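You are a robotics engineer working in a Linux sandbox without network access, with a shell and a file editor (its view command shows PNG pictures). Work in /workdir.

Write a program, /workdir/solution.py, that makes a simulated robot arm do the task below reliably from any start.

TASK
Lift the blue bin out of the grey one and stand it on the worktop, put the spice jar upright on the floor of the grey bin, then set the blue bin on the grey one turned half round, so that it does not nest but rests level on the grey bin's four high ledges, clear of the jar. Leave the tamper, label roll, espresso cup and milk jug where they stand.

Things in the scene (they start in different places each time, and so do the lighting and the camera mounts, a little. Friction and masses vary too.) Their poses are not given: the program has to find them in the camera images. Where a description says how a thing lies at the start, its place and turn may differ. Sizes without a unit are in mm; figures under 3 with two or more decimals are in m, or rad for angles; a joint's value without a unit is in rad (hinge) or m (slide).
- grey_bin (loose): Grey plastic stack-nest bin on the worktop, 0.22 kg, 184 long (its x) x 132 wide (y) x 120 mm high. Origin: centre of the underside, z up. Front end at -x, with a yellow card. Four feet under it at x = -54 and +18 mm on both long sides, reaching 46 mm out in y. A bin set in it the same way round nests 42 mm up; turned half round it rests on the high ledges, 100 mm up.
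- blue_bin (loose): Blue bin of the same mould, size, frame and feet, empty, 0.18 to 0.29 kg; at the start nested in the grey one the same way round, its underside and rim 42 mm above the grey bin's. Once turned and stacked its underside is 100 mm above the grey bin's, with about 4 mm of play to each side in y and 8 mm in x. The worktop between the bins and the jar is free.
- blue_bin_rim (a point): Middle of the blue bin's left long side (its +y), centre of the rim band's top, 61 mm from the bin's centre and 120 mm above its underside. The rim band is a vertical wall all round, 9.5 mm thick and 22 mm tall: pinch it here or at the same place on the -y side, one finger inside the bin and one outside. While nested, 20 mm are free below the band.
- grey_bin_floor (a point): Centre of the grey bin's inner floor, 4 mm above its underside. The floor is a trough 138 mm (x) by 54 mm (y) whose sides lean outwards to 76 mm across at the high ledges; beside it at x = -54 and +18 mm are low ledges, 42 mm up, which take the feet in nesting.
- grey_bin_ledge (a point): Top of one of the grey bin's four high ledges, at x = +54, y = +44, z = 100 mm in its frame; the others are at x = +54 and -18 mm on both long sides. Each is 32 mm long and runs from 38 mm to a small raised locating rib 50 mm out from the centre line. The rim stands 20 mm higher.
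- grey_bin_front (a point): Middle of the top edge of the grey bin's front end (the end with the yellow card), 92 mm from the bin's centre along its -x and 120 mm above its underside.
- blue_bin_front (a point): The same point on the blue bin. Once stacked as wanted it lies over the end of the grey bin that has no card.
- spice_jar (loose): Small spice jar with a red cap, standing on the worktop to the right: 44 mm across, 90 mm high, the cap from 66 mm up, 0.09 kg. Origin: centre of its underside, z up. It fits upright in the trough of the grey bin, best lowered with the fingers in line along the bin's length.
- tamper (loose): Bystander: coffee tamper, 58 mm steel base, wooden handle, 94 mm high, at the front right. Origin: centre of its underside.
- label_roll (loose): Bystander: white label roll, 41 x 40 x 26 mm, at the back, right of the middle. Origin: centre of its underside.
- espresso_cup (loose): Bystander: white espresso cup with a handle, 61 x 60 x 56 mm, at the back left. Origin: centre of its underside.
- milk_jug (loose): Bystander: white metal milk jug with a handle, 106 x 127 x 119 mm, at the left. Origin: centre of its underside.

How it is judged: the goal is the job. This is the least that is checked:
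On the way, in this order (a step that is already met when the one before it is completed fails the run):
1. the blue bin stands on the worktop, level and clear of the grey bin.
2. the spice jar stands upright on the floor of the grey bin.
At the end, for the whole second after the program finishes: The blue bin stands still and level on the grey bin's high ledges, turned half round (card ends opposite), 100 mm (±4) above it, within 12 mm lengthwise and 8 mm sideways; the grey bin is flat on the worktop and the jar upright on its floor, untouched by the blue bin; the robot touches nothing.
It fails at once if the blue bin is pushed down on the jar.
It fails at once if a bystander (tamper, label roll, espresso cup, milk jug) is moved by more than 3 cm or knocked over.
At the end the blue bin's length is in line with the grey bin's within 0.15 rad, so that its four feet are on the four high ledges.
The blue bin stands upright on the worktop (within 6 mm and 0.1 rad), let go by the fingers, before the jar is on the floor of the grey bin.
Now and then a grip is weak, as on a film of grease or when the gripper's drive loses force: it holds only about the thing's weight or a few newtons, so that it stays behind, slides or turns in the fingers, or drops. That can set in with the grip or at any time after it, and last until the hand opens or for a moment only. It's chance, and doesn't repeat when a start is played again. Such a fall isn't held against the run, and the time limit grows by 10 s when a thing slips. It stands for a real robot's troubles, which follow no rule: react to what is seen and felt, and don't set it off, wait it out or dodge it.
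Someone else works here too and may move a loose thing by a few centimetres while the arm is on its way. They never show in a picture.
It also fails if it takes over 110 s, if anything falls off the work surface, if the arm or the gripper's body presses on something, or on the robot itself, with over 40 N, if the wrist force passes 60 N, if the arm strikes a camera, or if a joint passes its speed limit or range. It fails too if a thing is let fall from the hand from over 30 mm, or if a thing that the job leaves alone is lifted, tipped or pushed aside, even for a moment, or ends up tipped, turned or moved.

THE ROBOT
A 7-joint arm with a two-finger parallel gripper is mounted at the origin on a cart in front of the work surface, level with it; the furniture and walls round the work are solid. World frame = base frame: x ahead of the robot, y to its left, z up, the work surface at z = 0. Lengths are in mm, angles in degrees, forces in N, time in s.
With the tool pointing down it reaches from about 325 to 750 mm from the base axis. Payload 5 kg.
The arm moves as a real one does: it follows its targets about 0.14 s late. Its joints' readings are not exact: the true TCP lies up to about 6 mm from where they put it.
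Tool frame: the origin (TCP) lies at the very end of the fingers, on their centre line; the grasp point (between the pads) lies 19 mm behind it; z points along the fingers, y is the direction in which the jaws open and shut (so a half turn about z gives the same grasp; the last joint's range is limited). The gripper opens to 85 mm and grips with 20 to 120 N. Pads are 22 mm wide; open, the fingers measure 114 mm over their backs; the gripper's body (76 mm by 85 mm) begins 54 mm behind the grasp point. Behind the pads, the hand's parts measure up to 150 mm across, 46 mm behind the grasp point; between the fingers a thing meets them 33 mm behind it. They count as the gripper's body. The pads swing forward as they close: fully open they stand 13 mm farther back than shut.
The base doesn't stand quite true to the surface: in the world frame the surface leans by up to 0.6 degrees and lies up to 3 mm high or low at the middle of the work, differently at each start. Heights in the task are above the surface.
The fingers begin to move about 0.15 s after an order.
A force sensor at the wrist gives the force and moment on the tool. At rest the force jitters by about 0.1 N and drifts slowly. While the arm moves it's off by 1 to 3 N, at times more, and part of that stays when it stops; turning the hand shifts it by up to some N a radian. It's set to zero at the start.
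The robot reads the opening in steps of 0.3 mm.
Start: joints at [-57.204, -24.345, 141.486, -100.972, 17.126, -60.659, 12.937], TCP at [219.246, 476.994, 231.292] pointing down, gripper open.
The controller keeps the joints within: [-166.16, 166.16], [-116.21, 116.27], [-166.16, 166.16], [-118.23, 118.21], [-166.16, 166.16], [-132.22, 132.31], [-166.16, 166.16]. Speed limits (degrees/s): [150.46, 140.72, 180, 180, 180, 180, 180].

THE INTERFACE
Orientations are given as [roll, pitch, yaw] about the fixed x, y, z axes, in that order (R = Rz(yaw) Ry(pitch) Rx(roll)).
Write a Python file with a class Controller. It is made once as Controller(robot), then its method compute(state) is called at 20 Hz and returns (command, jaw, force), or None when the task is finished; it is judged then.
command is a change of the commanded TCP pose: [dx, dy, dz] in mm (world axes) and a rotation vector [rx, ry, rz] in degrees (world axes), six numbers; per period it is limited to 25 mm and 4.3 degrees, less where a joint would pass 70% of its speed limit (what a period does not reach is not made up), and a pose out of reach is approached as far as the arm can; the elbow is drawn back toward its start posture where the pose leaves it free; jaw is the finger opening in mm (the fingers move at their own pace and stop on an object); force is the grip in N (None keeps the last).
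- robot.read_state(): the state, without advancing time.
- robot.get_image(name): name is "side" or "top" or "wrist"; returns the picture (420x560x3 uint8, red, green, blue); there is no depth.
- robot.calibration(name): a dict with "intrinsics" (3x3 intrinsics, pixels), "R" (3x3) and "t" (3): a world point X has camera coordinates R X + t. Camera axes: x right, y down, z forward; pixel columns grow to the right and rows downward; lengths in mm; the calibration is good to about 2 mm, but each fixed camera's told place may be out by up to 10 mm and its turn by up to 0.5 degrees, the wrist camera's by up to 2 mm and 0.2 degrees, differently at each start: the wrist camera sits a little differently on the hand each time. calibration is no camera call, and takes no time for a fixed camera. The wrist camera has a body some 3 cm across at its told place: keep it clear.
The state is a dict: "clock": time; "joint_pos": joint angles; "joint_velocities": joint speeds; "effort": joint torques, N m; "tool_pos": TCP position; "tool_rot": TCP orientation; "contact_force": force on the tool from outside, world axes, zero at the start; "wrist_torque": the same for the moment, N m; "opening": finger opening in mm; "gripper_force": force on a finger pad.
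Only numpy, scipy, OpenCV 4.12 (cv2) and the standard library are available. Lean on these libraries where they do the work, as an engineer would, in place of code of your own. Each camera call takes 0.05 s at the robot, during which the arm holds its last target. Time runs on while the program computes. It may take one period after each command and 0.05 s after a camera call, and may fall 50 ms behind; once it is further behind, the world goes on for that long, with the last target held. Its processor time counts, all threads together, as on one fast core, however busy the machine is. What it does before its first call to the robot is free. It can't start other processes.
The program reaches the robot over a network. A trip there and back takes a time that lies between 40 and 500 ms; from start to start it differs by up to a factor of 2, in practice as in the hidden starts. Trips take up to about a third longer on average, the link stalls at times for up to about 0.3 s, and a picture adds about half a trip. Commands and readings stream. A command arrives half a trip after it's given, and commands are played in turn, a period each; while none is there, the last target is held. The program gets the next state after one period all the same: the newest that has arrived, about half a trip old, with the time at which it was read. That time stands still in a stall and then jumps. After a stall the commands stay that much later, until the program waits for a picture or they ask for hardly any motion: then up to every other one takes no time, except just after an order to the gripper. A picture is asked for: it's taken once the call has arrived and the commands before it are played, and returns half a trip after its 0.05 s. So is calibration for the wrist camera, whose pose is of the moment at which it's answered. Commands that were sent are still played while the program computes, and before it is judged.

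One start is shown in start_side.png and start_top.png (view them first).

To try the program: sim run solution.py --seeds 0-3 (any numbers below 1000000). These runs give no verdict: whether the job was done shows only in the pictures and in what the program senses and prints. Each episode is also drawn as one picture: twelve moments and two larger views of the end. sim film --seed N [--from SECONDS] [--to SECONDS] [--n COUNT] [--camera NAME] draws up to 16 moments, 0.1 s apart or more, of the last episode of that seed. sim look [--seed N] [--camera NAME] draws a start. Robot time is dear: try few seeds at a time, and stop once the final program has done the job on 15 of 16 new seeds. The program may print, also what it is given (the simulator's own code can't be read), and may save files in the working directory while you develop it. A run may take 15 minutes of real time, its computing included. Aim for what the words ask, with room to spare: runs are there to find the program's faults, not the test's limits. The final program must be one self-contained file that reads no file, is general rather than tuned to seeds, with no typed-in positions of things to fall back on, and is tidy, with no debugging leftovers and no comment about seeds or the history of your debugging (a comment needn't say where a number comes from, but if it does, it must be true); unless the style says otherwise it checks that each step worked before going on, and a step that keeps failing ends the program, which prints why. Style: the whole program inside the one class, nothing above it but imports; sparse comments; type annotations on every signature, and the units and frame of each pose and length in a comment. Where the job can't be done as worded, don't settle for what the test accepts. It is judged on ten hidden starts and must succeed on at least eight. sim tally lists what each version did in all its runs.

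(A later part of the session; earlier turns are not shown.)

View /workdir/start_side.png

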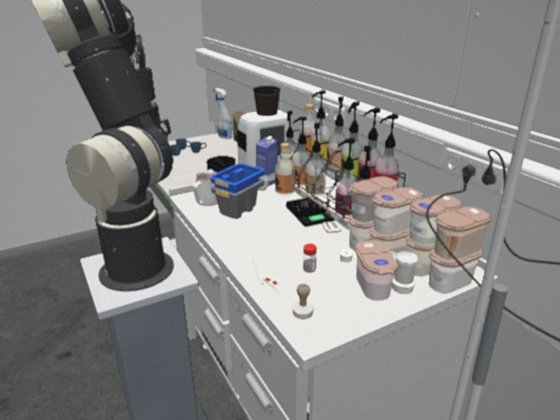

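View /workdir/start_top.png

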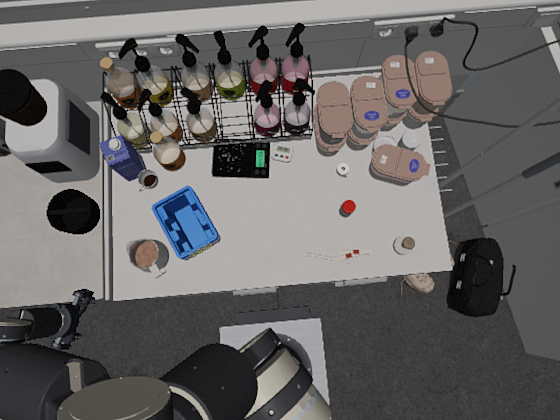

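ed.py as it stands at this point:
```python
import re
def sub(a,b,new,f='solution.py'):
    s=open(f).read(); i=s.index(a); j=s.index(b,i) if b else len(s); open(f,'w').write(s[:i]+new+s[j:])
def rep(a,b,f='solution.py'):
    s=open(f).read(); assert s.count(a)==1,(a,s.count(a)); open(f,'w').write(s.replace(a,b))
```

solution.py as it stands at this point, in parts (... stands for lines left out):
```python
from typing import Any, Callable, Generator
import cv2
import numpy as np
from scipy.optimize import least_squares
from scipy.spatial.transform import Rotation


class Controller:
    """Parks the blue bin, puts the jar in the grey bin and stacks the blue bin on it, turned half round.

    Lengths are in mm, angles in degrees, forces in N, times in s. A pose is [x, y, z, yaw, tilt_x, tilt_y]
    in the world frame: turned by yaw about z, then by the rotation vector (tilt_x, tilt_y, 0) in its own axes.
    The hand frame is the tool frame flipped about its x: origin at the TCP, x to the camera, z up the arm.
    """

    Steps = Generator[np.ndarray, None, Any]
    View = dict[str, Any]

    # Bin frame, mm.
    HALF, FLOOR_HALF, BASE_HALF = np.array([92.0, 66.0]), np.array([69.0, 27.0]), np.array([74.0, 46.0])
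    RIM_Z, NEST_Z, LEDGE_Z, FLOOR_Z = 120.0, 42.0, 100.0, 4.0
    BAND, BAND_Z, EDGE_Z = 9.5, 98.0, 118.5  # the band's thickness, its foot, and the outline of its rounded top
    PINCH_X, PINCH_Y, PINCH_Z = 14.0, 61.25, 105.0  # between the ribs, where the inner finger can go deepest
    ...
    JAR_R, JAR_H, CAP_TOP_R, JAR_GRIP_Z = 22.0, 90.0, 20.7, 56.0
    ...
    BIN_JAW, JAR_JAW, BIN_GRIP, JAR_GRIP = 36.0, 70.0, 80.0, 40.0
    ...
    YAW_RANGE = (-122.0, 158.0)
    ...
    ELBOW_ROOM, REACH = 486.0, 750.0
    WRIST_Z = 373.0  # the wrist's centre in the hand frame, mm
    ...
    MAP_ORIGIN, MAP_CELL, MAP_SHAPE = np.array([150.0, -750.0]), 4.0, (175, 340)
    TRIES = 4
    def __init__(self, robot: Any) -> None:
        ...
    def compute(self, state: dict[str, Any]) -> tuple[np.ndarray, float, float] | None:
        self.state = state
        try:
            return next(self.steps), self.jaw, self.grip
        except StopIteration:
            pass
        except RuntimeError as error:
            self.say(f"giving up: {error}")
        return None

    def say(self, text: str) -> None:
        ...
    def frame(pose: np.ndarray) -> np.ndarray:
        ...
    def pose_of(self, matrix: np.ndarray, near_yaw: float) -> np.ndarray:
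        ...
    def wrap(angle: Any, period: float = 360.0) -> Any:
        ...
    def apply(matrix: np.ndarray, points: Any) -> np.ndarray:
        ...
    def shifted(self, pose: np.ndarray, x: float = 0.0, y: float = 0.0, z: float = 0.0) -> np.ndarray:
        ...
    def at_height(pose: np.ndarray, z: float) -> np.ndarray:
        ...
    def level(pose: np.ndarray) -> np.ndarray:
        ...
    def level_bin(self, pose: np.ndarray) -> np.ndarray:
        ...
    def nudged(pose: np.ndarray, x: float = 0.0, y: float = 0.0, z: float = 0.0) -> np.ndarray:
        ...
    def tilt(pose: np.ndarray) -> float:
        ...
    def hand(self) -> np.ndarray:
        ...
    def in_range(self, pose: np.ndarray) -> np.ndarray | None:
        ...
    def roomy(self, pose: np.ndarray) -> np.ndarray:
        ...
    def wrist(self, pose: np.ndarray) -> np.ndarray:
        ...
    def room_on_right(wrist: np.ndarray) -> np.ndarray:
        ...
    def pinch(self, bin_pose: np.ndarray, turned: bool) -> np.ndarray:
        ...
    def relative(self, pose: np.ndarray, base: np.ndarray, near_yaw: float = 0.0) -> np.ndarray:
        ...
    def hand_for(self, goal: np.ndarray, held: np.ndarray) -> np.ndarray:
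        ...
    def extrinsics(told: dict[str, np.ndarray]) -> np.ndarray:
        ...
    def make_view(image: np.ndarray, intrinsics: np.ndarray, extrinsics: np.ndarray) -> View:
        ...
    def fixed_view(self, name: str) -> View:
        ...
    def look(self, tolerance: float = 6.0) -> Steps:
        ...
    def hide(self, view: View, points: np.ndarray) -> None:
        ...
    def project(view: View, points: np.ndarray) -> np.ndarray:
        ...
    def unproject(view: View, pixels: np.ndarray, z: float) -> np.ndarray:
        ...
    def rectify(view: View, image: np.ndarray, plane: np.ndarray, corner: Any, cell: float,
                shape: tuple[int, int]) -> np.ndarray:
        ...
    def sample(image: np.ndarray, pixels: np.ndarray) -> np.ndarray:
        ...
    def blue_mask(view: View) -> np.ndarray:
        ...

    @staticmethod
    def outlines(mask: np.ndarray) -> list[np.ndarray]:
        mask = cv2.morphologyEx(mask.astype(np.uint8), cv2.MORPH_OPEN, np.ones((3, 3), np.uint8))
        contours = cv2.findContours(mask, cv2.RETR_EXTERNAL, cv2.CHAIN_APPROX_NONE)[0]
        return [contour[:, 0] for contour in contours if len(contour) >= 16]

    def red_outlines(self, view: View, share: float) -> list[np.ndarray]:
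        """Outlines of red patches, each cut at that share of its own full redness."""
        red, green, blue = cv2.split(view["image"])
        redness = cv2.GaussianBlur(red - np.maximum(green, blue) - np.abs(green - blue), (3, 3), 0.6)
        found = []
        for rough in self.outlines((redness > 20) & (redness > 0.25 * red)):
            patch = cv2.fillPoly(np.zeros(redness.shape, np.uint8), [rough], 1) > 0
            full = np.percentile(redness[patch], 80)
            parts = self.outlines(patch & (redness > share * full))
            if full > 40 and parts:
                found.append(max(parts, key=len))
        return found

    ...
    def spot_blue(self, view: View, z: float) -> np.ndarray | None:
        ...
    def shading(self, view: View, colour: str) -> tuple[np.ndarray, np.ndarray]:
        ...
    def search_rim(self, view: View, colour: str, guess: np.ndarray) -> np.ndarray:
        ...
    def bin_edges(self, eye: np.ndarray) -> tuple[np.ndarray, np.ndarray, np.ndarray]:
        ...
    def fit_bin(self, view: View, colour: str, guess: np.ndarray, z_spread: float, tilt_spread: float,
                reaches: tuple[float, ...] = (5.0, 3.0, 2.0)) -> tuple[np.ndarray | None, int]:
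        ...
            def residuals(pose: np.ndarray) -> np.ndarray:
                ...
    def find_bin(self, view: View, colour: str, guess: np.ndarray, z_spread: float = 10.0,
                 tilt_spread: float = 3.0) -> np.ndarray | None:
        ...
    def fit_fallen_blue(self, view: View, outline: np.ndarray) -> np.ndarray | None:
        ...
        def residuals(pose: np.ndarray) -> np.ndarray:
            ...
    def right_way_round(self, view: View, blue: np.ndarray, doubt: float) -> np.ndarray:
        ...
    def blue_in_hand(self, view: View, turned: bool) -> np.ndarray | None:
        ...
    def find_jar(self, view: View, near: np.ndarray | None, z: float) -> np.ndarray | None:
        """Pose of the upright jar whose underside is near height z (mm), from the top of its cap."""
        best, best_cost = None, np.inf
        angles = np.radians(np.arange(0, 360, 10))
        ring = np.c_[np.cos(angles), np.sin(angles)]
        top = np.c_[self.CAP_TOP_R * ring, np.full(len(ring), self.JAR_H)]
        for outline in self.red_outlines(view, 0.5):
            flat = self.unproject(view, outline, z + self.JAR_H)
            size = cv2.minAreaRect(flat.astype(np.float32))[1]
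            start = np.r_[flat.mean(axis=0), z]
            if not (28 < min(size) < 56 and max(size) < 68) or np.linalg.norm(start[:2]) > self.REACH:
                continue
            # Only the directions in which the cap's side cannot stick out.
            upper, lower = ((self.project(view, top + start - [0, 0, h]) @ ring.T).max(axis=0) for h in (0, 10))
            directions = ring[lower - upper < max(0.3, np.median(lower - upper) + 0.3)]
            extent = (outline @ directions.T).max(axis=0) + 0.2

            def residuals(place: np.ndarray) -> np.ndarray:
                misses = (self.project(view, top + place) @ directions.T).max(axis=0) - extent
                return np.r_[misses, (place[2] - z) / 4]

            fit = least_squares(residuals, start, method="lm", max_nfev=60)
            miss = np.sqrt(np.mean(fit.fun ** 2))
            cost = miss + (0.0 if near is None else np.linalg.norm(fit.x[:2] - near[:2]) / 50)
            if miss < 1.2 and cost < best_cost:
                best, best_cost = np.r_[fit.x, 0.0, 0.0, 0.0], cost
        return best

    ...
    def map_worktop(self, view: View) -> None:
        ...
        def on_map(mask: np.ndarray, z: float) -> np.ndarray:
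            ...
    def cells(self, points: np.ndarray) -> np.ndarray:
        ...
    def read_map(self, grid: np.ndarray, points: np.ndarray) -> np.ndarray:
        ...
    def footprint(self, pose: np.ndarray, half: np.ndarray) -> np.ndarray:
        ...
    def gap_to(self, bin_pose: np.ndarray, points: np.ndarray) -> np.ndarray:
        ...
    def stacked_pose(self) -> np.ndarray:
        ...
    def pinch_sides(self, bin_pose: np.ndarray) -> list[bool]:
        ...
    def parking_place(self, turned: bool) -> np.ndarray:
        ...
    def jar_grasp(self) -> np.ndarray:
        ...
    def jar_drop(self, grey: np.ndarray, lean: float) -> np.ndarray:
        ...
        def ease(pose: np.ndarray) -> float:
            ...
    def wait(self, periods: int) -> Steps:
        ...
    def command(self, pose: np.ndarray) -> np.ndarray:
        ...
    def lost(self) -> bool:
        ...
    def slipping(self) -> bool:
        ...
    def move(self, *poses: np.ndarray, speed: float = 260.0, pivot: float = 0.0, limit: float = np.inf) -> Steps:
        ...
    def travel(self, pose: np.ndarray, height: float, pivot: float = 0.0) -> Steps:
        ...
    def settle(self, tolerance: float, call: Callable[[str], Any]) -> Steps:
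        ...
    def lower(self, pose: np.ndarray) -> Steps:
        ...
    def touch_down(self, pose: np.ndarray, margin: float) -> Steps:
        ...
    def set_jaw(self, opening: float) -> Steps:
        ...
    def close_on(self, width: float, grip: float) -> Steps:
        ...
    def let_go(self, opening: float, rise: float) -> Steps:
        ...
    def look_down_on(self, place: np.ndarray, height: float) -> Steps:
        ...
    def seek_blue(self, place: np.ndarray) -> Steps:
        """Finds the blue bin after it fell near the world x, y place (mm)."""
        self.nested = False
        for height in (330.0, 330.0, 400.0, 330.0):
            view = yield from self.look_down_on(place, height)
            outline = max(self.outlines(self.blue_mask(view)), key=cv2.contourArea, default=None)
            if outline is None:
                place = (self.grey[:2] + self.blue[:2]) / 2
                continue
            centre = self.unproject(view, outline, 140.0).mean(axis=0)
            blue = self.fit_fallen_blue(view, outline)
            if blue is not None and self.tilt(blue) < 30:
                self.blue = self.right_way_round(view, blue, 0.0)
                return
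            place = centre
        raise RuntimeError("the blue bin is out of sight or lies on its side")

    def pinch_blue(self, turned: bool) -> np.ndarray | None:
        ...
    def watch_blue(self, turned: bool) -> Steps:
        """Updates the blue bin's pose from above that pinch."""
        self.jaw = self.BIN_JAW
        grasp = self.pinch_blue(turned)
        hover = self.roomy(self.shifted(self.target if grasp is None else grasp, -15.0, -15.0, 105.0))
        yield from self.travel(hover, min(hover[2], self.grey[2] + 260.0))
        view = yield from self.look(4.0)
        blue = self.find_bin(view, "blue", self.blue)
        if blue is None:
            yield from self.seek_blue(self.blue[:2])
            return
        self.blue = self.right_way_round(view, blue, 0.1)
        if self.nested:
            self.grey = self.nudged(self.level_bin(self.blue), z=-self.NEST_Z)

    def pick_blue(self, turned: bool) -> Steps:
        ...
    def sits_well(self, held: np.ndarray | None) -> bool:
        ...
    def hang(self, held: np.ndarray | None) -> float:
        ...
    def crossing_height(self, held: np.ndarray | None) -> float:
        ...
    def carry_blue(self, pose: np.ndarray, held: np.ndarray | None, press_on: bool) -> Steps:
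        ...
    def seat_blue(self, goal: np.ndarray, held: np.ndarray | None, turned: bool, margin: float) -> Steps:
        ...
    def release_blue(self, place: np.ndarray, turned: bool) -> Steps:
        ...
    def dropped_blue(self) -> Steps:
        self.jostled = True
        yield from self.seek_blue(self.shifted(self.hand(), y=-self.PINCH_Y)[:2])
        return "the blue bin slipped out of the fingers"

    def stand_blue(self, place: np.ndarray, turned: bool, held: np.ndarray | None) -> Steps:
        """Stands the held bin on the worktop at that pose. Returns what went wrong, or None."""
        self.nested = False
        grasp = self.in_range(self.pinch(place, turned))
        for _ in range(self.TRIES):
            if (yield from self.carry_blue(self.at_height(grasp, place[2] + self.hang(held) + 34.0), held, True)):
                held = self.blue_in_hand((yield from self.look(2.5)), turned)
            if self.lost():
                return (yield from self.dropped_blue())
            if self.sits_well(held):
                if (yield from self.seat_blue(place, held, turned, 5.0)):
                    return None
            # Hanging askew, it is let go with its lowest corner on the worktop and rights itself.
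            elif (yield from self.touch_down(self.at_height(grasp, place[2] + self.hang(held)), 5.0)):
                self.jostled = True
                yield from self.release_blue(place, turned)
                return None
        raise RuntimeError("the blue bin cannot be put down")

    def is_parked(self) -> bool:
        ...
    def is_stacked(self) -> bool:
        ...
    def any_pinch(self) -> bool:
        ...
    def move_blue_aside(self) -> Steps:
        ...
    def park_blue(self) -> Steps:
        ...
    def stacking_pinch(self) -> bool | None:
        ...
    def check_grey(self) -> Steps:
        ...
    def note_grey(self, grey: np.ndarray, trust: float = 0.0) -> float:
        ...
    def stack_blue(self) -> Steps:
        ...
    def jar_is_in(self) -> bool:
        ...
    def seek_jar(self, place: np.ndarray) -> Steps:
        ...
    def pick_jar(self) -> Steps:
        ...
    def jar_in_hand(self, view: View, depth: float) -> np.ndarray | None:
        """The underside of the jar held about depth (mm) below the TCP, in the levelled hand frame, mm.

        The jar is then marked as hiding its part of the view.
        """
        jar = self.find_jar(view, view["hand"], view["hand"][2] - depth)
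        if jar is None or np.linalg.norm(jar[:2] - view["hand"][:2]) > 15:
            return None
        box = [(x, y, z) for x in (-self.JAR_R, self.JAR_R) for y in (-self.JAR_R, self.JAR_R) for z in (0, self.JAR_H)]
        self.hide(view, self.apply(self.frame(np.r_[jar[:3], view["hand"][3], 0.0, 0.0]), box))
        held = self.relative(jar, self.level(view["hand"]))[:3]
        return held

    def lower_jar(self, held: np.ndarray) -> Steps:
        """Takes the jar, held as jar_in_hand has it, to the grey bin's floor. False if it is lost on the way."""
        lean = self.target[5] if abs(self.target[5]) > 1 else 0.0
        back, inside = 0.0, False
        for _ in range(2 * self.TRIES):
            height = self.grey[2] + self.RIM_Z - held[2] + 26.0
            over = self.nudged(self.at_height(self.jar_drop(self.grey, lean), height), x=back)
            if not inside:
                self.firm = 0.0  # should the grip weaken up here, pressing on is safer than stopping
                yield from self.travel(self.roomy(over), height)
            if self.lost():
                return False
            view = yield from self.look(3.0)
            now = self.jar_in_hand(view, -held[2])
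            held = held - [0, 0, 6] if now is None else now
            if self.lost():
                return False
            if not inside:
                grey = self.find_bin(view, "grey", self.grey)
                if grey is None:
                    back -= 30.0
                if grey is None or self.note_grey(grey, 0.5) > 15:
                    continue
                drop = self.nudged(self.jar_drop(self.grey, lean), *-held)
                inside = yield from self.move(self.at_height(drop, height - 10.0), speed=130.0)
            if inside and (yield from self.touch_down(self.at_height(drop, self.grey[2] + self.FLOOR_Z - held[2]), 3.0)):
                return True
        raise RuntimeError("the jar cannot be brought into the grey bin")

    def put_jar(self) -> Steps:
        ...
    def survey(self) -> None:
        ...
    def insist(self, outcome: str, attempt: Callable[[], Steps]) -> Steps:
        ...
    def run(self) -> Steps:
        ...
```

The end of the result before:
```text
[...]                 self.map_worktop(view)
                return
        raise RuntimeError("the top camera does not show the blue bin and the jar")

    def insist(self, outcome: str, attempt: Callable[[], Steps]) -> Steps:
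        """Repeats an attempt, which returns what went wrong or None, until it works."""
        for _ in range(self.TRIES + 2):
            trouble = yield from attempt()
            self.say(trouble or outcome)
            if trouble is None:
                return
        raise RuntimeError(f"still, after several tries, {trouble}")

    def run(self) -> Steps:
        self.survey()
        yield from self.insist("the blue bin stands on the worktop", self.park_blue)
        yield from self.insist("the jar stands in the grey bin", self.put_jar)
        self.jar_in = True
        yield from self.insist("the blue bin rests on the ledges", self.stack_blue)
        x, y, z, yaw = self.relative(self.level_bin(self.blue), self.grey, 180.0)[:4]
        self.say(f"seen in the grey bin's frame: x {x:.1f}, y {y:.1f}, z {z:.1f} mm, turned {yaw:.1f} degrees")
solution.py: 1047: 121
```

```bash
cd /workdir; python3 - <<'E'
from ed import *
rep('''(mm)."""
        self.nested = False
        for height''','''(mm)."""
        for height''')
rep('''            yield from self.seek_blue(self.blue[:2])
            return
        self.blue = self.right_way_round(view, blue, 0.1)
''','''            yield from self.seek_blue(self.blue[:2])
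        else:
            self.blue = self.right_way_round(view, blue, 0.1)
''')
rep('''        self.jostled = True
        yield from self.seek_blue''','''        self.jostled = True
        self.nested = False
        yield from self.seek_blue''')
rep('''        held = self.relative(jar, self.level(view["hand"]))[:3]
        return held''','''        return self.relative(jar, self.level(view["hand"]))[:3]''')
rep('''            if inside and (yield from self.touch_down(self.at_height(drop, self.grey[2] + self.FLOOR_Z - held[2]), 3.0)):
''','''            drop[2] = self.grey[2] + self.FLOOR_Z - held[2]
            if inside and (yield from self.touch_down(drop, 3.0)):
''')
rep("def red_outlines(self, view: View, share: float)","def red_outlines(self, view: View)")
rep("cut at that share of its own","cut at half its own")
rep("redness > share * full","redness > full / 2")
rep("self.red_outlines(view, 0.5)","self.red_outlines(view)")
rep('''            return next(self.steps), self.jaw, self.grip
        except StopIteration:
            pass
        except RuntimeError as error:
            self.say(f"giving up: {error}")
        return None
''','''            command = next(self.steps, None)
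        except RuntimeError as error:
            self.say(f"giving up: {error}")
            return None
        return None if command is None else (command, self.jaw, self.grip)
''')
rep("    Lengths are in mm, angles in degrees, forces in N, times in s. A pose is [x, y, z, yaw, tilt_x, tilt_y]\n    in the world frame: turned by yaw about z, then by the rotation vector (tilt_x, tilt_y, 0) in its own axes.\n",
"    Lengths are in mm, angles in degrees, forces in N, times in s. A pose is [x, y, z, yaw, tilt_x, tilt_y]:\n    turned by yaw about z, then by the rotation vector (tilt_x, tilt_y, 0) in its own axes. Poses and heights are\n    in the world frame unless said otherwise; \"held\" is the pose of the thing gripped, in the hand frame.\n")
s=open('solution.py').read().replace('self.held','self.gripped'); open('solution.py','w').write(s)
E
wc -l solution.py; grep -o "def [a-z_]*" solution.py | sort | uniq -d; sed -n 288,600p solution.py
```

```bash
cd /workdir; sed -n 600,825p solution.py
```

```text
1107 solution.py
def residuals
                signed, strength = (cv2.boxFilter(image, -1, box, normalize=False) for image in (slope, np.abs(slope)))
                for side in (-1, 1):
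                    outer = strength if colour == "grey" else -side * signed
                    for image, offset in ((outer, half[axis]), (side * signed, half[axis] - band)):
                        row, column = half + side * offset * np.eye(2, dtype=int)[axis]
                        score += image[row:row + 2 * reach + 1, column:column + 2 * reach + 1]
            if score.max() > best_score:
                row, column = np.unravel_index(score.argmax(), score.shape)
                best, best_score = self.shifted(pose, (row - reach) * cell, (column - reach) * cell), score.max()
        return best

    def bin_edges(self, eye: np.ndarray) -> tuple[np.ndarray, np.ndarray, np.ndarray]:
        """Points on the rim's outline and the floor's edges as seen from the eye (bin frame, mm).

        Also returns their outward normals and which of them are on the rim.
        """
        points, normals = [], []
        for half, z, corner in ((self.HALF, self.EDGE_Z, 16), (self.FLOOR_HALF, self.FLOOR_Z, 6)):
            for axis in (0, 1):
                along = np.arange(corner - half[1 - axis], half[1 - axis] - corner + 1, 3.0)
                for side in (-1, 1):
                    from_outside = z == self.EDGE_Z and side * eye[axis] > half[axis]
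                    edge = np.full((len(along), 3), self.BAND_Z if from_outside else z)
                    edge[:, axis], edge[:, 1 - axis] = side * half[axis], along
                    points.append(edge)
                    normals.append(np.tile(side * np.eye(3)[axis], (len(along), 1)))
        points, normals = np.vstack(points), np.vstack(normals)
        on_rim = points[:, 2] > self.FLOOR_Z
        at_ledges = points + (eye - points) * (self.LEDGE_Z - self.FLOOR_Z) / (eye[2] - self.FLOOR_Z)
        seen = on_rim | np.all(np.abs(at_ledges[:, :2]) < [73, 35], axis=1)
        return points[seen], normals[seen], on_rim[seen]

    def fit_bin(self, view: View, colour: str, guess: np.ndarray, z_spread: float, tilt_spread: float,
                reaches: tuple[float, ...] = (5.0, 3.0, 2.0)) -> tuple[np.ndarray | None, int]:
        """The bin pose fitted to edges sought within each of the reaches (mm) in turn, and how many points agree.

        The spreads (mm, degrees) say how well the guess's height and tilt are known. No pose if it fits badly.
        """
        shade, usable = self.shading(view, colour)
        shade = cv2.GaussianBlur(shade, (0, 0), 0.7)
        rim = prior = self.shifted(guess, z=self.RIM_Z)
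        weights = 3.0 / np.array([100, 100, z_spread, 100, tilt_spread, tilt_spread])
        for reach in reaches:
            matrix = self.frame(rim)
            lift = np.array([0, 0, self.RIM_Z])
            points, normals, on_rim = self.bin_edges(self.apply(np.linalg.inv(matrix), view["eye"]) + lift)
            points = points - lift
            offsets = np.arange(-reach - 0.5, reach + 0.6, 0.25)
            lines = self.project(view, self.apply(matrix, points[:, None] + normals[:, None] * offsets[:, None]))
            visible = self.sample(usable, lines).min(axis=1) > 0
            fall = -np.gradient(self.sample(shade, lines), 0.25, axis=1)
            if colour == "grey":
                fall[on_rim] = np.abs(fall[on_rim])
            fall = cv2.GaussianBlur(fall, (7, 1), 1.5)
            peak = fall.argmax(axis=1)
            found = visible & (peak > 0) & (peak < len(offsets) - 1) & (fall.max(axis=1) > 3.0)
            if (found & on_rim).sum() < 20:
                return None, 0
            model, edges = points[found], lines[found, peak[found]]
            along = (self.project(view, self.apply(matrix, model + np.cross(normals[found], [0, 0, 1])))
                     - self.project(view, self.apply(matrix, model)))
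            across = along[:, ::-1] * [1, -1] / np.linalg.norm(along, axis=1, keepdims=True)

            def residuals(pose: np.ndarray) -> np.ndarray:
                misses = np.sum((self.project(view, self.apply(self.frame(pose), model)) - edges) * across, axis=1)
                return np.r_[misses / np.sqrt(1 + np.abs(misses)), (pose - prior) * weights]

            rim = least_squares(residuals, rim, method="lm", max_nfev=60, xtol=1e-5, ftol=1e-4).x
        agree = np.abs(residuals(rim)[:-6]) < 1.0
        on_ends = np.abs(normals[found][agree & on_rim[found], 0]) > 0.5
        if len(on_ends) < 0.6 * (visible & on_rim).sum() or on_ends.sum() < 6 or (~on_ends).sum() < 12:
            return None, 0
        return self.shifted(rim, z=-self.RIM_Z), int(agree.sum())

    def find_bin(self, view: View, colour: str, guess: np.ndarray, z_spread: float = 10.0,
                 tilt_spread: float = 3.0) -> np.ndarray | None:
        return self.fit_bin(view, colour, self.search_rim(view, colour, guess), z_spread, tilt_spread)[0]

    def fit_fallen_blue(self, view: View, outline: np.ndarray) -> np.ndarray | None:
        """Pose, but for a half turn, of the blue bin with that outline, which may lean but not lie on its side."""
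        angles = np.radians(np.arange(0, 360, 10))
        ring = np.c_[np.cos(angles), np.sin(angles)]
        rim = np.c_[np.sign(ring + 1e-6) * (self.HALF - 12) + 12 * ring, np.zeros(len(ring))]
        band = np.vstack([rim, rim - [0, 0, self.RIM_Z - self.BAND_Z]])
        extent = (outline @ ring.T).max(axis=0)
        centre, size, angle = cv2.minAreaRect(self.unproject(view, outline, 160.0).astype(np.float32))

        def residuals(pose: np.ndarray) -> np.ndarray:
            return (self.project(view, self.apply(self.frame(pose), band)) @ ring.T).max(axis=0) - extent

        best, best_count = None, 140
        for tilt in [(0.0, 0.0), *(25.0 * ring[::6])]:
            start = np.r_[centre, 160.0, angle + 90.0 * (size[0] < size[1]), tilt]
            rough = least_squares(residuals, start, loss="cauchy", f_scale=2.0, max_nfev=25).x
            pose, count = self.fit_bin(view, "blue", self.shifted(rough, z=-self.RIM_Z), 50.0, 30.0, (8, 5, 3, 2))
            if count > best_count:
                best, best_count = pose, count
        return best

    def right_way_round(self, view: View, blue: np.ndarray, doubt: float) -> np.ndarray:
        """The pose, turned half round if the high ledges then lie on patches brighter by that share."""
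        shade, usable = self.shading(view, "blue")
        xs = np.r_[np.arange(-30, -5, 3), np.arange(42, 70, 3)]
        ledges = np.array([[(x, y, self.LEDGE_Z) for x in xs] for y in (-47, -44, -41, 41, 44, 47)])
        brightness = []
        for points in (ledges, ledges * [-1, -1, 1]):
            pixels = self.project(view, self.apply(self.frame(blue), points))
            seen = self.sample(usable, pixels) > 0
            brightness.append(self.sample(shade, pixels)[seen].sum() / max(seen.sum(), 1))
        if brightness[1] < (1 + doubt) * brightness[0]:
            return blue
        return np.r_[blue[:3], self.wrap(blue[3] + 180), -blue[4:]]

    def blue_in_hand(self, view: View, turned: bool) -> np.ndarray | None:
        """The held bin's pose in the hand frame, allowing that it has turned about the pinch."""
        nominal = np.linalg.inv(self.frame(self.pinch(np.zeros(6), turned)))
        best, best_count = None, 0
        for roll, pitch in [(0, 0), (8, 0), (16, 0), (0, 10), (0, -10), (0, 20), (0, -20), (10, 12), (10, -12)]:
            turn = self.frame(np.array([0, 0, 0, 0, roll, pitch]))
            guess = self.pose_of(self.frame(view["hand"]) @ turn @ nominal, 0.0)
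            pose, count = self.fit_bin(view, "blue", guess, 5.0, 8.0, (8.0, 4.0, 2.0))
            if count > best_count:
                best, best_count = self.relative(pose, view["hand"], 180.0 * turned), count
                if self.tilt(best) < 3.0 and roll == pitch == 0:
                    break
        return best

    # Finding the jar

    def find_jar(self, view: View, near: np.ndarray | None, z: float) -> np.ndarray | None:
        """Pose of the upright jar whose underside is near height z (mm), from the top of its cap."""
        best, best_cost = None, np.inf
        angles = np.radians(np.arange(0, 360, 10))
        ring = np.c_[np.cos(angles), np.sin(angles)]
        top = np.c_[self.CAP_TOP_R * ring, np.full(len(ring), self.JAR_H)]
        for outline in self.red_outlines(view):
            flat = self.unproject(view, outline, z + self.JAR_H)
            size = cv2.minAreaRect(flat.astype(np.float32))[1]
            start = np.r_[flat.mean(axis=0), z]
            if not (28 < min(size) < 56 and max(size) < 68) or np.linalg.norm(start[:2]) > self.REACH:
                continue
            # Only the directions in which the cap's side cannot stick out.
            upper, lower = ((self.project(view, top + start - [0, 0, h]) @ ring.T).max(axis=0) for h in (0, 10))
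            directions = ring[lower - upper < max(0.3, np.median(lower - upper) + 0.3)]
            extent = (outline @ directions.T).max(axis=0) + 0.2

            def residuals(place: np.ndarray) -> np.ndarray:
                misses = (self.project(view, top + place) @ directions.T).max(axis=0) - extent
                return np.r_[misses, (place[2] - z) / 4]

            fit = least_squares(residuals, start, method="lm", max_nfev=60)
            miss = np.sqrt(np.mean(fit.fun ** 2))
            cost = miss + (0.0 if near is None else np.linalg.norm(fit.x[:2] - near[:2]) / 50)
            if miss < 1.2 and cost < best_cost:
                best, best_cost = np.r_[fit.x, 0.0, 0.0, 0.0], cost
        return best

    # Planning

    def map_worktop(self, view: View) -> None:
        """Marks all that is not bare worktop, whose colour is taken between the bins and the jar."""
        smooth = cv2.GaussianBlur(view["image"], (3, 3), 0)
        between = np.linspace(self.blue[:3], self.jar[:3], 40)[16:36] * [1, 1, 0]
        seeds = self.project(view, between).round().astype(int)
        colours = smooth[seeds[:, 1], seeds[:, 0]]
        colour = np.median(colours, axis=0)
        edges = cv2.morphologyEx(smooth, cv2.MORPH_GRADIENT, np.ones((3, 3), np.uint8)).max(axis=2)
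        bare = (np.abs(smooth / colour - 1).max(axis=2) < 0.22) & (edges < 0.07 * colour.mean())
        labels = cv2.connectedComponents(bare.astype(np.uint8), connectivity=4)[1]
        worktop = np.bincount(labels[seeds[:, 1], seeds[:, 0]], minlength=2)[1:].argmax() + 1
        free = (labels == worktop).astype(np.uint8)

        def on_map(mask: np.ndarray, z: float) -> np.ndarray:
            return self.rectify(view, mask, self.frame(np.array([0, 0, z, 0, 0, 0])), self.MAP_ORIGIN,
                                self.MAP_CELL, self.MAP_SHAPE)

        self.clearance = cv2.distanceTransform(on_map(free, 0.0), cv2.DIST_L2, 5) * self.MAP_CELL
        # Thin marks are flat litter; the jar is no obstacle to its own grasp.
        bulky = cv2.morphologyEx(1 - on_map(free, 60.0), cv2.MORPH_OPEN,
                                 cv2.getStructuringElement(cv2.MORPH_ELLIPSE, (9, 9)))
        cv2.circle(bulky, self.cells(self.jar[:2])[::-1].tolist(), round(2 * self.JAR_R / self.MAP_CELL), 0, -1)
        self.bulky_clearance = cv2.distanceTransform(1 - bulky, cv2.DIST_L2, 5) * self.MAP_CELL

    def cells(self, points: np.ndarray) -> np.ndarray:
        """Map rows and columns of world x, y (mm)."""
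        cells = np.round((points - self.MAP_ORIGIN) / self.MAP_CELL).astype(int)
        return np.clip(cells, 0, np.array(self.MAP_SHAPE) - 1)

    def read_map(self, grid: np.ndarray, points: np.ndarray) -> np.ndarray:
        cells = self.cells(points)
        return grid[cells[..., 0], cells[..., 1]]

    def footprint(self, pose: np.ndarray, half: np.ndarray) -> np.ndarray:
        """World x, y (mm) of a grid over a rectangle with those half sides (mm) at the pose."""
        grid = [(x, y, 0) for x in np.linspace(-1, 1, 9) for y in np.linspace(-1, 1, 7)]
        return self.apply(self.frame(pose), grid * np.r_[half, 0])[:, :2]

    def gap_to(self, bin_pose: np.ndarray, points: np.ndarray) -> np.ndarray:
        """Distance (mm) of world x, y points from a bin's outline."""
        local = (points - bin_pose[:2]) @ self.frame(self.level(bin_pose))[:2, :2]
        return np.linalg.norm(np.maximum(np.abs(local) - self.HALF, 0), axis=-1)

    def stacked_pose(self) -> np.ndarray:
        return self.grey + [0, 0, self.LEDGE_Z, 180, 0, 0]

    def pinch_sides(self, bin_pose: np.ndarray) -> list[bool]:
        """The values of turned with which the bin can be pinched at that pose, the easier one first."""
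        ways = []
        for turned in (False, True):
            grasp = self.in_range(self.pinch(bin_pose, turned))
            if grasp is None:
                continue
            outer_finger = self.apply(self.frame(grasp), [(x, y, 0) for x in (-11, 11) for y in (20, 32)])
            if grasp[2] > self.grey[2] + self.RIM_Z + 8 or self.gap_to(self.grey, outer_finger[:, :2]).min() > 2:
                cramped = np.linalg.norm(np.r_[self.wrist(grasp), grasp[2] - 10.0]) < self.ELBOW_ROOM - 8
                ways.append((cramped, abs(grasp[3] - np.degrees(np.arctan2(grasp[1], grasp[0])) - 10), turned))
        return [turned for cramped, _, turned in sorted(ways) if cramped == min(ways)[0]]

    def parking_place(self, turned: bool) -> np.ndarray:
        """A clear pose for the blue bin, pinched that way, from which it can be pinched again for stacking."""
        places = np.mgrid[340:640:10, -420:300:10].reshape(2, -1).T.astype(float)
        places = places[self.read_map(self.clearance, places) > self.HALF[1]]
        stacking = self.pinch_sides(self.stacked_pose())[0]
        best, best_score = None, -np.inf
        for yaw in np.arange(-180.0, 180.0, 10.0):
            pose = np.array([0, 0, self.grey[2], yaw, 0, 0])
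            rim, base = (places[:, None] + self.footprint(pose, half) for half in (self.HALF, self.BASE_HALF))
            gaps = [self.read_map(self.clearance, base) + 10, self.gap_to(self.grey, rim)]
            if not self.jar_in:
                gaps.append(np.linalg.norm(rim - self.jar[:2], axis=-1) - self.JAR_R - 15)
            gap = np.min(gaps, axis=(0, 2))
            score = np.minimum(gap, 60.0) - 0.08 * np.linalg.norm(places - self.grey[:2], axis=1)
            score[gap < 22] = -np.inf
            for grasp in (self.pinch(pose, turned), self.pinch(pose, stacking)):
                hands = places + grasp[:2]
                bearing = np.degrees(np.arctan2(hands[:, 1], hands[:, 0]))
                spare = np.ptp(self.YAW_RANGE) / 2 - np.abs(self.wrap(grasp[3] - bearing - np.mean(self.YAW_RANGE)))
                radius = np.linalg.norm(hands, axis=1)
                score -= 0.5 * np.maximum(25 - spare, 0) + 0.3 * np.maximum(self.ELBOW_ROOM + 5 - radius, 0)
                score[(spare < 8) | (radius < self.ELBOW_ROOM - 8) | (radius > self.REACH - 50)] = -np.inf
                score[self.room_on_right(hands) < 25] = -np.inf
            if score.max(initial=-np.inf) > best_score:
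                best, best_score = np.r_[places[score.argmax()], pose[2:]], score.max()
        if best is None:
            raise RuntimeError("no free place on the worktop for the blue bin")
        return best

    def jar_grasp(self) -> np.ndarray:
        """The hand pose on the jar that leaves fingers and camera the most room.

        Far to the right the hand leans about its jaws' axis, so that the wrist stays within the first joint's range.
        """
        # Balls (hand frame x, y, z and radius, mm) for the fingers, their linkage and the camera, which rides high.
        balls = np.array([[0, 42, 10, 14], [0, -42, 10, 14], [0, 62, 65, 8], [0, -62, 65, 8], [85, -9, 141, 0]], float)
        best, best_score = None, -np.inf
        for yaw in np.arange(-180.0, 180.0, 10.0):
            upright = self.in_range(np.r_[self.jar[:2], self.jar[2] + self.JAR_GRIP_Z, yaw, 0, 0])
            if upright is None:
                continue
            for lean in np.arange(0.0, 21.0, 2.0):
                grasp = upright + [0, 0, 0.5 * max(lean - 6, 0), 0, 0, lean * np.sign(np.sin(np.radians(yaw)))]
                room = self.room_on_right(self.wrist(grasp))
                if room >= 0:
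                    break
            centres = self.apply(self.frame(grasp), balls[:, :3])[:, :2]
            gaps = self.read_map(self.bulky_clearance, centres)
            gaps[:4] = np.minimum(gaps[:4], self.gap_to(self.blue, centres[:4]))
            gaps -= balls[:, 3]
            score = min(gaps[:4].min(), 35.0) + 0.5 * min(gaps[4], 40.0) + 2 * min(room, 0) - lean
            score -= 0.04 * (abs(grasp[3] - self.target[3]) + abs(grasp[3] - self.grey[3] - 90))
            if room < 60:
                # The elbow swings out here, which uses up the last joint's range at one end.
                score -= max(grasp[3] - 60, 0) + 0.5 * max(self.ELBOW_ROOM - np.linalg.norm(self.wrist(grasp)), 0)
            if score > best_score:
                best, best_score = grasp, score
        return best

    def jar_drop(self, grey: np.ndarray, lean: float) -> np.ndarray:
        """The hand pose, leaning as gripped and with the fingers along the trough, at the jar's spot on the floor."""
        poses = [self.in_range(self.level(self.shifted(grey, x, 0, self.FLOOR_Z)) + [0, 0, 0, turn, 0, lean])
                 for x in (0, 18, -18) for turn in (90, -90)]

        def ease(pose: np.ndarray) -> float:
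            turn = abs(pose[3] - np.degrees(np.arctan2(pose[1], pose[0])) - 10)
            cramped = max(self.ELBOW_ROOM - np.linalg.norm(self.wrist(pose)), 0)
            return -cramped - max(turn - 115, 0) - 0.05 * abs(pose[3] - self.target[3]) - 0.05 * np.linalg.norm(
                pose[:2] - grey[:2])

        return max((pose for pose in poses if pose is not None), key=ease)

    # Motion

    def wait(self, periods: int) -> Steps:
        for _ in range(periods):
            yield np.zeros(6)

    def command(self, pose: np.ndarray) -> np.ndarray:
        turn = self.frame(pose)[:3, :3] @ self.frame(self.target)[:3, :3].T
        step = np.r_[pose[:3] - self.target[:3], Rotation.from_matrix(turn).as_rotvec(degrees=True)]
        self.target = pose
        return step

    def lost(self) -> bool:
        return self.gripped is not None and self.state["opening"] < 0.6 * self.gripped

    def slipping(self) -> bool:
        return self.lost() or (self.gripped is not None and self.state["gripper_force"] < 0.8 * self.firm - 3)

    def move(self, *poses: np.ndarray, speed: float = 260.0, pivot: float = 0.0, limit: float = np.inf) -> Steps:
        """Goes through the hand poses at speed (mm/s), turning about the point at pivot (hand frame y, mm).

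        Returns False, having stopped, if the thing held slips or the force changes by more than limit.
        """
```

```text
        """
        corners = [self.shifted(pose, y=pivot) for pose in (self.target, *poses)]
        track = [corners[0]]
        for start, end in zip(corners, corners[1:]):
            seconds = max(np.linalg.norm(end[:3] - start[:3]) / speed, np.linalg.norm(end[3:] - start[3:]) / 70.0)
            track.extend(np.linspace(start, end, int(np.ceil(seconds * 20)) + 1)[1:])
        ramp = np.convolve(np.ones(6), np.ones(4)) / 24
        padded = np.pad(track, ((len(ramp) - 2, len(ramp) - 1), (0, 0)), mode="edge")
        force = np.array(self.state["contact_force"])
        for pose in np.lib.stride_tricks.sliding_window_view(padded, len(ramp), axis=0) @ ramp:
            if self.slipping() or np.linalg.norm(self.state["contact_force"] - force) > limit:
                return False
            yield self.command(self.shifted(pose, y=-pivot))
        return True

    def travel(self, pose: np.ndarray, height: float, pivot: float = 0.0) -> Steps:
        """Goes to the hand pose, crossing at no less than height (world z, mm) and not cutting close to the base."""
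        start, end = (self.at_height(end, max(height, end[2])) for end in (self.target, pose))
        middle = self.shifted((self.shifted(start, y=pivot) + self.shifted(end, y=pivot)) / 2, y=-pivot)
        radius = min(np.linalg.norm(start[:2]), np.linalg.norm(end[:2]), self.ELBOW_ROOM)
        middle[:2] *= max(1.0, radius / np.linalg.norm(middle[:2]))
        return (yield from self.move(start, self.roomy(middle), end, pose, pivot=pivot))

    def settle(self, tolerance: float, call: Callable[[str], Any]) -> Steps:
        """Brings the hand within tolerance (mm) of its target, making up what the arm's controller left out.

        The wrist camera call returns once all commands are played. Returns whether the hand is there, and its answer.
        """
        goal, last, corrections = self.target, None, 0
        for _ in range(6):
            yield from self.wait(7 if last is None else 3)
            answer = call("wrist")
            self.state = self.robot.read_state()
            error = (self.hand() - goal) * [1, 1, 1, 3, 3, 3]
            if np.abs(error).max() < tolerance:
                return True, answer
            if np.abs(error).max() < 8 and (last is None or np.abs(error - last).max() > 0.6):
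                last = error
                continue
            self.target, last, corrections = self.hand(), None, corrections + 1
            if corrections > 2:
                break
            yield from self.move(goal, speed=100.0)
        return False, answer

    def lower(self, pose: np.ndarray) -> Steps:
        """Goes down to the hand pose, slowly at the end; backs off and returns False if something is in the way."""
        near = self.nudged(pose, z=9.0) if self.gripped else self.shifted(pose, z=9.0)
        down = self.target[2] < near[2] + 3 or (yield from self.move(near, speed=130.0, limit=14.0))
        if down and (yield from self.move(pose, speed=35.0, limit=10.0)):
            return True
        yield self.command(self.at_height(self.target, max(self.target[2], self.hand()[2]) + 3))
        return False

    def touch_down(self, pose: np.ndarray, margin: float) -> Steps:
        """Lowers the thing held until it is felt to stand, or until the hand is well below the pose.

        Contact is expected within margin (mm) of the hand pose. Returns False if it had to stop on the way there.
        """
        if not (yield from self.lower(self.nudged(pose, z=margin))):
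            return False
        yield from self.wait(7)
        self.robot.calibration("wrist")  # returns once all commands are played
        self.state = self.robot.read_state()
        force = min(self.state["contact_force"][2], self.load + 0.5)
        offset = np.clip(self.hand()[2] - self.target[2], -0.2, 0.3)
        for _ in range(160):
            z = self.hand()[2] - offset
            if self.state["contact_force"][2] - force > 2.5:
                yield self.command(self.at_height(self.target, z + 0.1))
                break
            if self.lost() or z < pose[2] - margin - 1.5:
                break
            # Contact is stiff and readings are late, so the target never leads the reading by much.
            yield self.command(self.at_height(self.target, min(self.target[2], max(self.target[2] - 0.2, z - 0.6))))
        return self.hand()[2] < pose[2] + margin + 5

    def set_jaw(self, opening: float) -> Steps:
        """Moves the fingers towards the opening (mm) and waits until they stand."""
        self.gripped, self.jaw = None, opening
        start, history = self.state["opening"], []
        for _ in range(50):
            yield np.zeros(6)
            now = self.state["opening"]
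            history.append((self.state["clock"], now))
            earlier = [past for clock, past in history if clock < self.state["clock"] - 0.12]
            if abs(now - opening) < 3 or (abs(now - start) > 3 and earlier and abs(now - earlier[-1]) < 0.4):
                return

    def close_on(self, width: float, grip: float) -> Steps:
        """Grips a thing of that width (mm); False if it is not between the fingers or the grip is feeble."""
        self.grip = grip
        yield from self.wait(3)
        yield from self.set_jaw(0.0)
        if not -4.5 < self.state["opening"] - width < 2.0 or self.state["gripper_force"] < 0.3 * grip:
            return False
        self.gripped, self.firm = self.state["opening"], self.state["gripper_force"]
        return True

    def let_go(self, opening: float, rise: float) -> Steps:
        """Opens the fingers (mm) and draws them back by rise (mm)."""
        yield from self.set_jaw(opening)
        yield from self.move(self.shifted(self.target, z=rise), speed=150.0)

    def look_down_on(self, place: np.ndarray, height: float) -> Steps:
        """A picture round the world x, y place (mm), with the TCP at that height (mm) and the fingers open."""
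        self.gripped, self.jaw = None, 85.0
        yield from self.move(self.at_height(self.target, max(self.target[2], 300.0)))
        bearing = np.degrees(np.arctan2(place[1], place[0]))
        yaw = np.clip(self.target[3], bearing - 100.0, bearing + 120.0)
        pose = self.shifted(np.r_[place[:2], height, yaw, 0.0, 0.0], x=-35.0)
        yield from self.travel(self.roomy(pose), 300.0)
        return (yield from self.look())

    # The blue bin

    def seek_blue(self, place: np.ndarray) -> Steps:
        """Finds the blue bin after it fell near the world x, y place (mm)."""
        for height in (330.0, 330.0, 400.0, 330.0):
            view = yield from self.look_down_on(place, height)
            outline = max(self.outlines(self.blue_mask(view)), key=cv2.contourArea, default=None)
            if outline is None:
                place = (self.grey[:2] + self.blue[:2]) / 2
                continue
            centre = self.unproject(view, outline, 140.0).mean(axis=0)
            blue = self.fit_fallen_blue(view, outline)
            if blue is not None and self.tilt(blue) < 30:
                self.blue = self.right_way_round(view, blue, 0.0)
                return
            place = centre
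        raise RuntimeError("the blue bin is out of sight or lies on its side")

    def pinch_blue(self, turned: bool) -> np.ndarray | None:
        return self.in_range(self.pinch(self.level_bin(self.blue) if self.tilt(self.blue) < 2 else self.blue, turned))

    def watch_blue(self, turned: bool) -> Steps:
        """Updates the blue bin's pose from above that pinch."""
        self.jaw = self.BIN_JAW
        grasp = self.pinch_blue(turned)
        hover = self.roomy(self.shifted(self.target if grasp is None else grasp, -15.0, -15.0, 105.0))
        yield from self.travel(hover, min(hover[2], self.grey[2] + 260.0))
        view = yield from self.look(4.0)
        blue = self.find_bin(view, "blue", self.blue)
        if blue is None:
            yield from self.seek_blue(self.blue[:2])
        else:
            self.blue = self.right_way_round(view, blue, 0.1)
        if self.nested:
            self.grey = self.nudged(self.level_bin(self.blue), z=-self.NEST_Z)

    def pick_blue(self, turned: bool) -> Steps:
        """Pinches the blue bin and lifts it a little. Returns its pose in the hand, or what went wrong."""
        grasp = self.pinch_blue(turned)
        self.jaw = self.BIN_JAW
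        yield from self.travel(self.shifted(grasp, z=34.0), grasp[2] + 50.0)
        view = yield from self.look(1.8)
        blue = self.find_bin(view, "blue", self.blue, 1.0, 0.5)
        if not view["reached"]:
            return "the hand does not reach the blue bin"
        if blue is None:
            return "the blue bin is not where it was"
        shift, self.blue = np.linalg.norm(blue[:2] - self.blue[:2]), blue
        grasp = self.pinch_blue(turned)
        if shift > 8 or grasp is None:
            return "the blue bin has moved"
        if not (yield from self.lower(grasp)):
            yield from self.let_go(self.BIN_JAW, 34.0)
            return "the fingers met something at the blue bin"
        if not (yield from self.close_on(self.BAND, self.BIN_GRIP)):
            yield from self.let_go(self.BIN_JAW, 34.0)
            return "no firm grip on the blue bin"
        lifted = yield from self.move(self.nudged(grasp, z=12.0), speed=60.0)
        held = self.blue_in_hand((yield from self.look()), turned) if lifted else None
        if not self.sits_well(held) or abs(held[2] + self.PINCH_Z) > 5 or self.firm < 0.7 * self.grip:
            self.gripped = None
            yield from self.move(self.at_height(grasp, min(self.target[2], grasp[2] + 8.0)))
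            yield from self.let_go(self.BIN_JAW, 34.0)
            return "the blue bin slid in the fingers"
        return held

    def sits_well(self, held: np.ndarray | None) -> bool:
        return held is not None and self.tilt(held) < 5 and not self.lost()

    def hang(self, held: np.ndarray | None) -> float:
        """How far (mm) the held bin's lowest corner is below the TCP of a level hand."""
        if held is None:
            return self.PINCH_Z + 25.0
        corners = [(x, y, 0) for x in (-1, 1) for y in (-1, 1)] * np.r_[self.BASE_HALF, 0]
        return -self.apply(self.frame(held), corners)[:, 2].min()

    def crossing_height(self, held: np.ndarray | None) -> float:
        """World z (mm) of the TCP at which the held bin clears the grey one."""
        return self.grey[2] + self.RIM_Z + self.hang(held) + 26.0

    def carry_blue(self, pose: np.ndarray, held: np.ndarray | None, press_on: bool) -> Steps:
        """Takes the held bin to the hand pose, over whatever lies between.

        False if it is lost on the way or, unless told to press on, if the grip weakens.
        """
        if press_on:
            self.firm = 0.0
        if np.linalg.norm((pose - self.target)[[0, 1, 3]]) < 5:
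            return (yield from self.move(pose))
        height = self.crossing_height(held)
        clear = self.at_height(self.target, max(self.target[2], height - 10.0 + 2 * self.tilt(self.target)))
        if clear[2] > self.target[2] + 1 and not (yield from self.move(clear, speed=220.0)):
            return False
        return (yield from self.travel(pose, height, -self.PINCH_Y))

    def seat_blue(self, goal: np.ndarray, held: np.ndarray | None, turned: bool, margin: float) -> Steps:
        """Lowers the held bin on to the goal pose, known to margin (mm) in height, and lets go. False if it did not."""
        for _ in range(self.TRIES):
            if not self.sits_well(held):
                break
            if (yield from self.touch_down(self.hand_for(goal, held), margin)):
                yield from self.release_blue(goal, turned)
                return True
            held = self.blue_in_hand((yield from self.look(2.5)), turned)
        return False

    def release_blue(self, place: np.ndarray, turned: bool) -> Steps:
        self.blue = place
        yield from self.set_jaw(self.BIN_JAW)
        yield from self.watch_blue(turned)

    def dropped_blue(self) -> Steps:
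```

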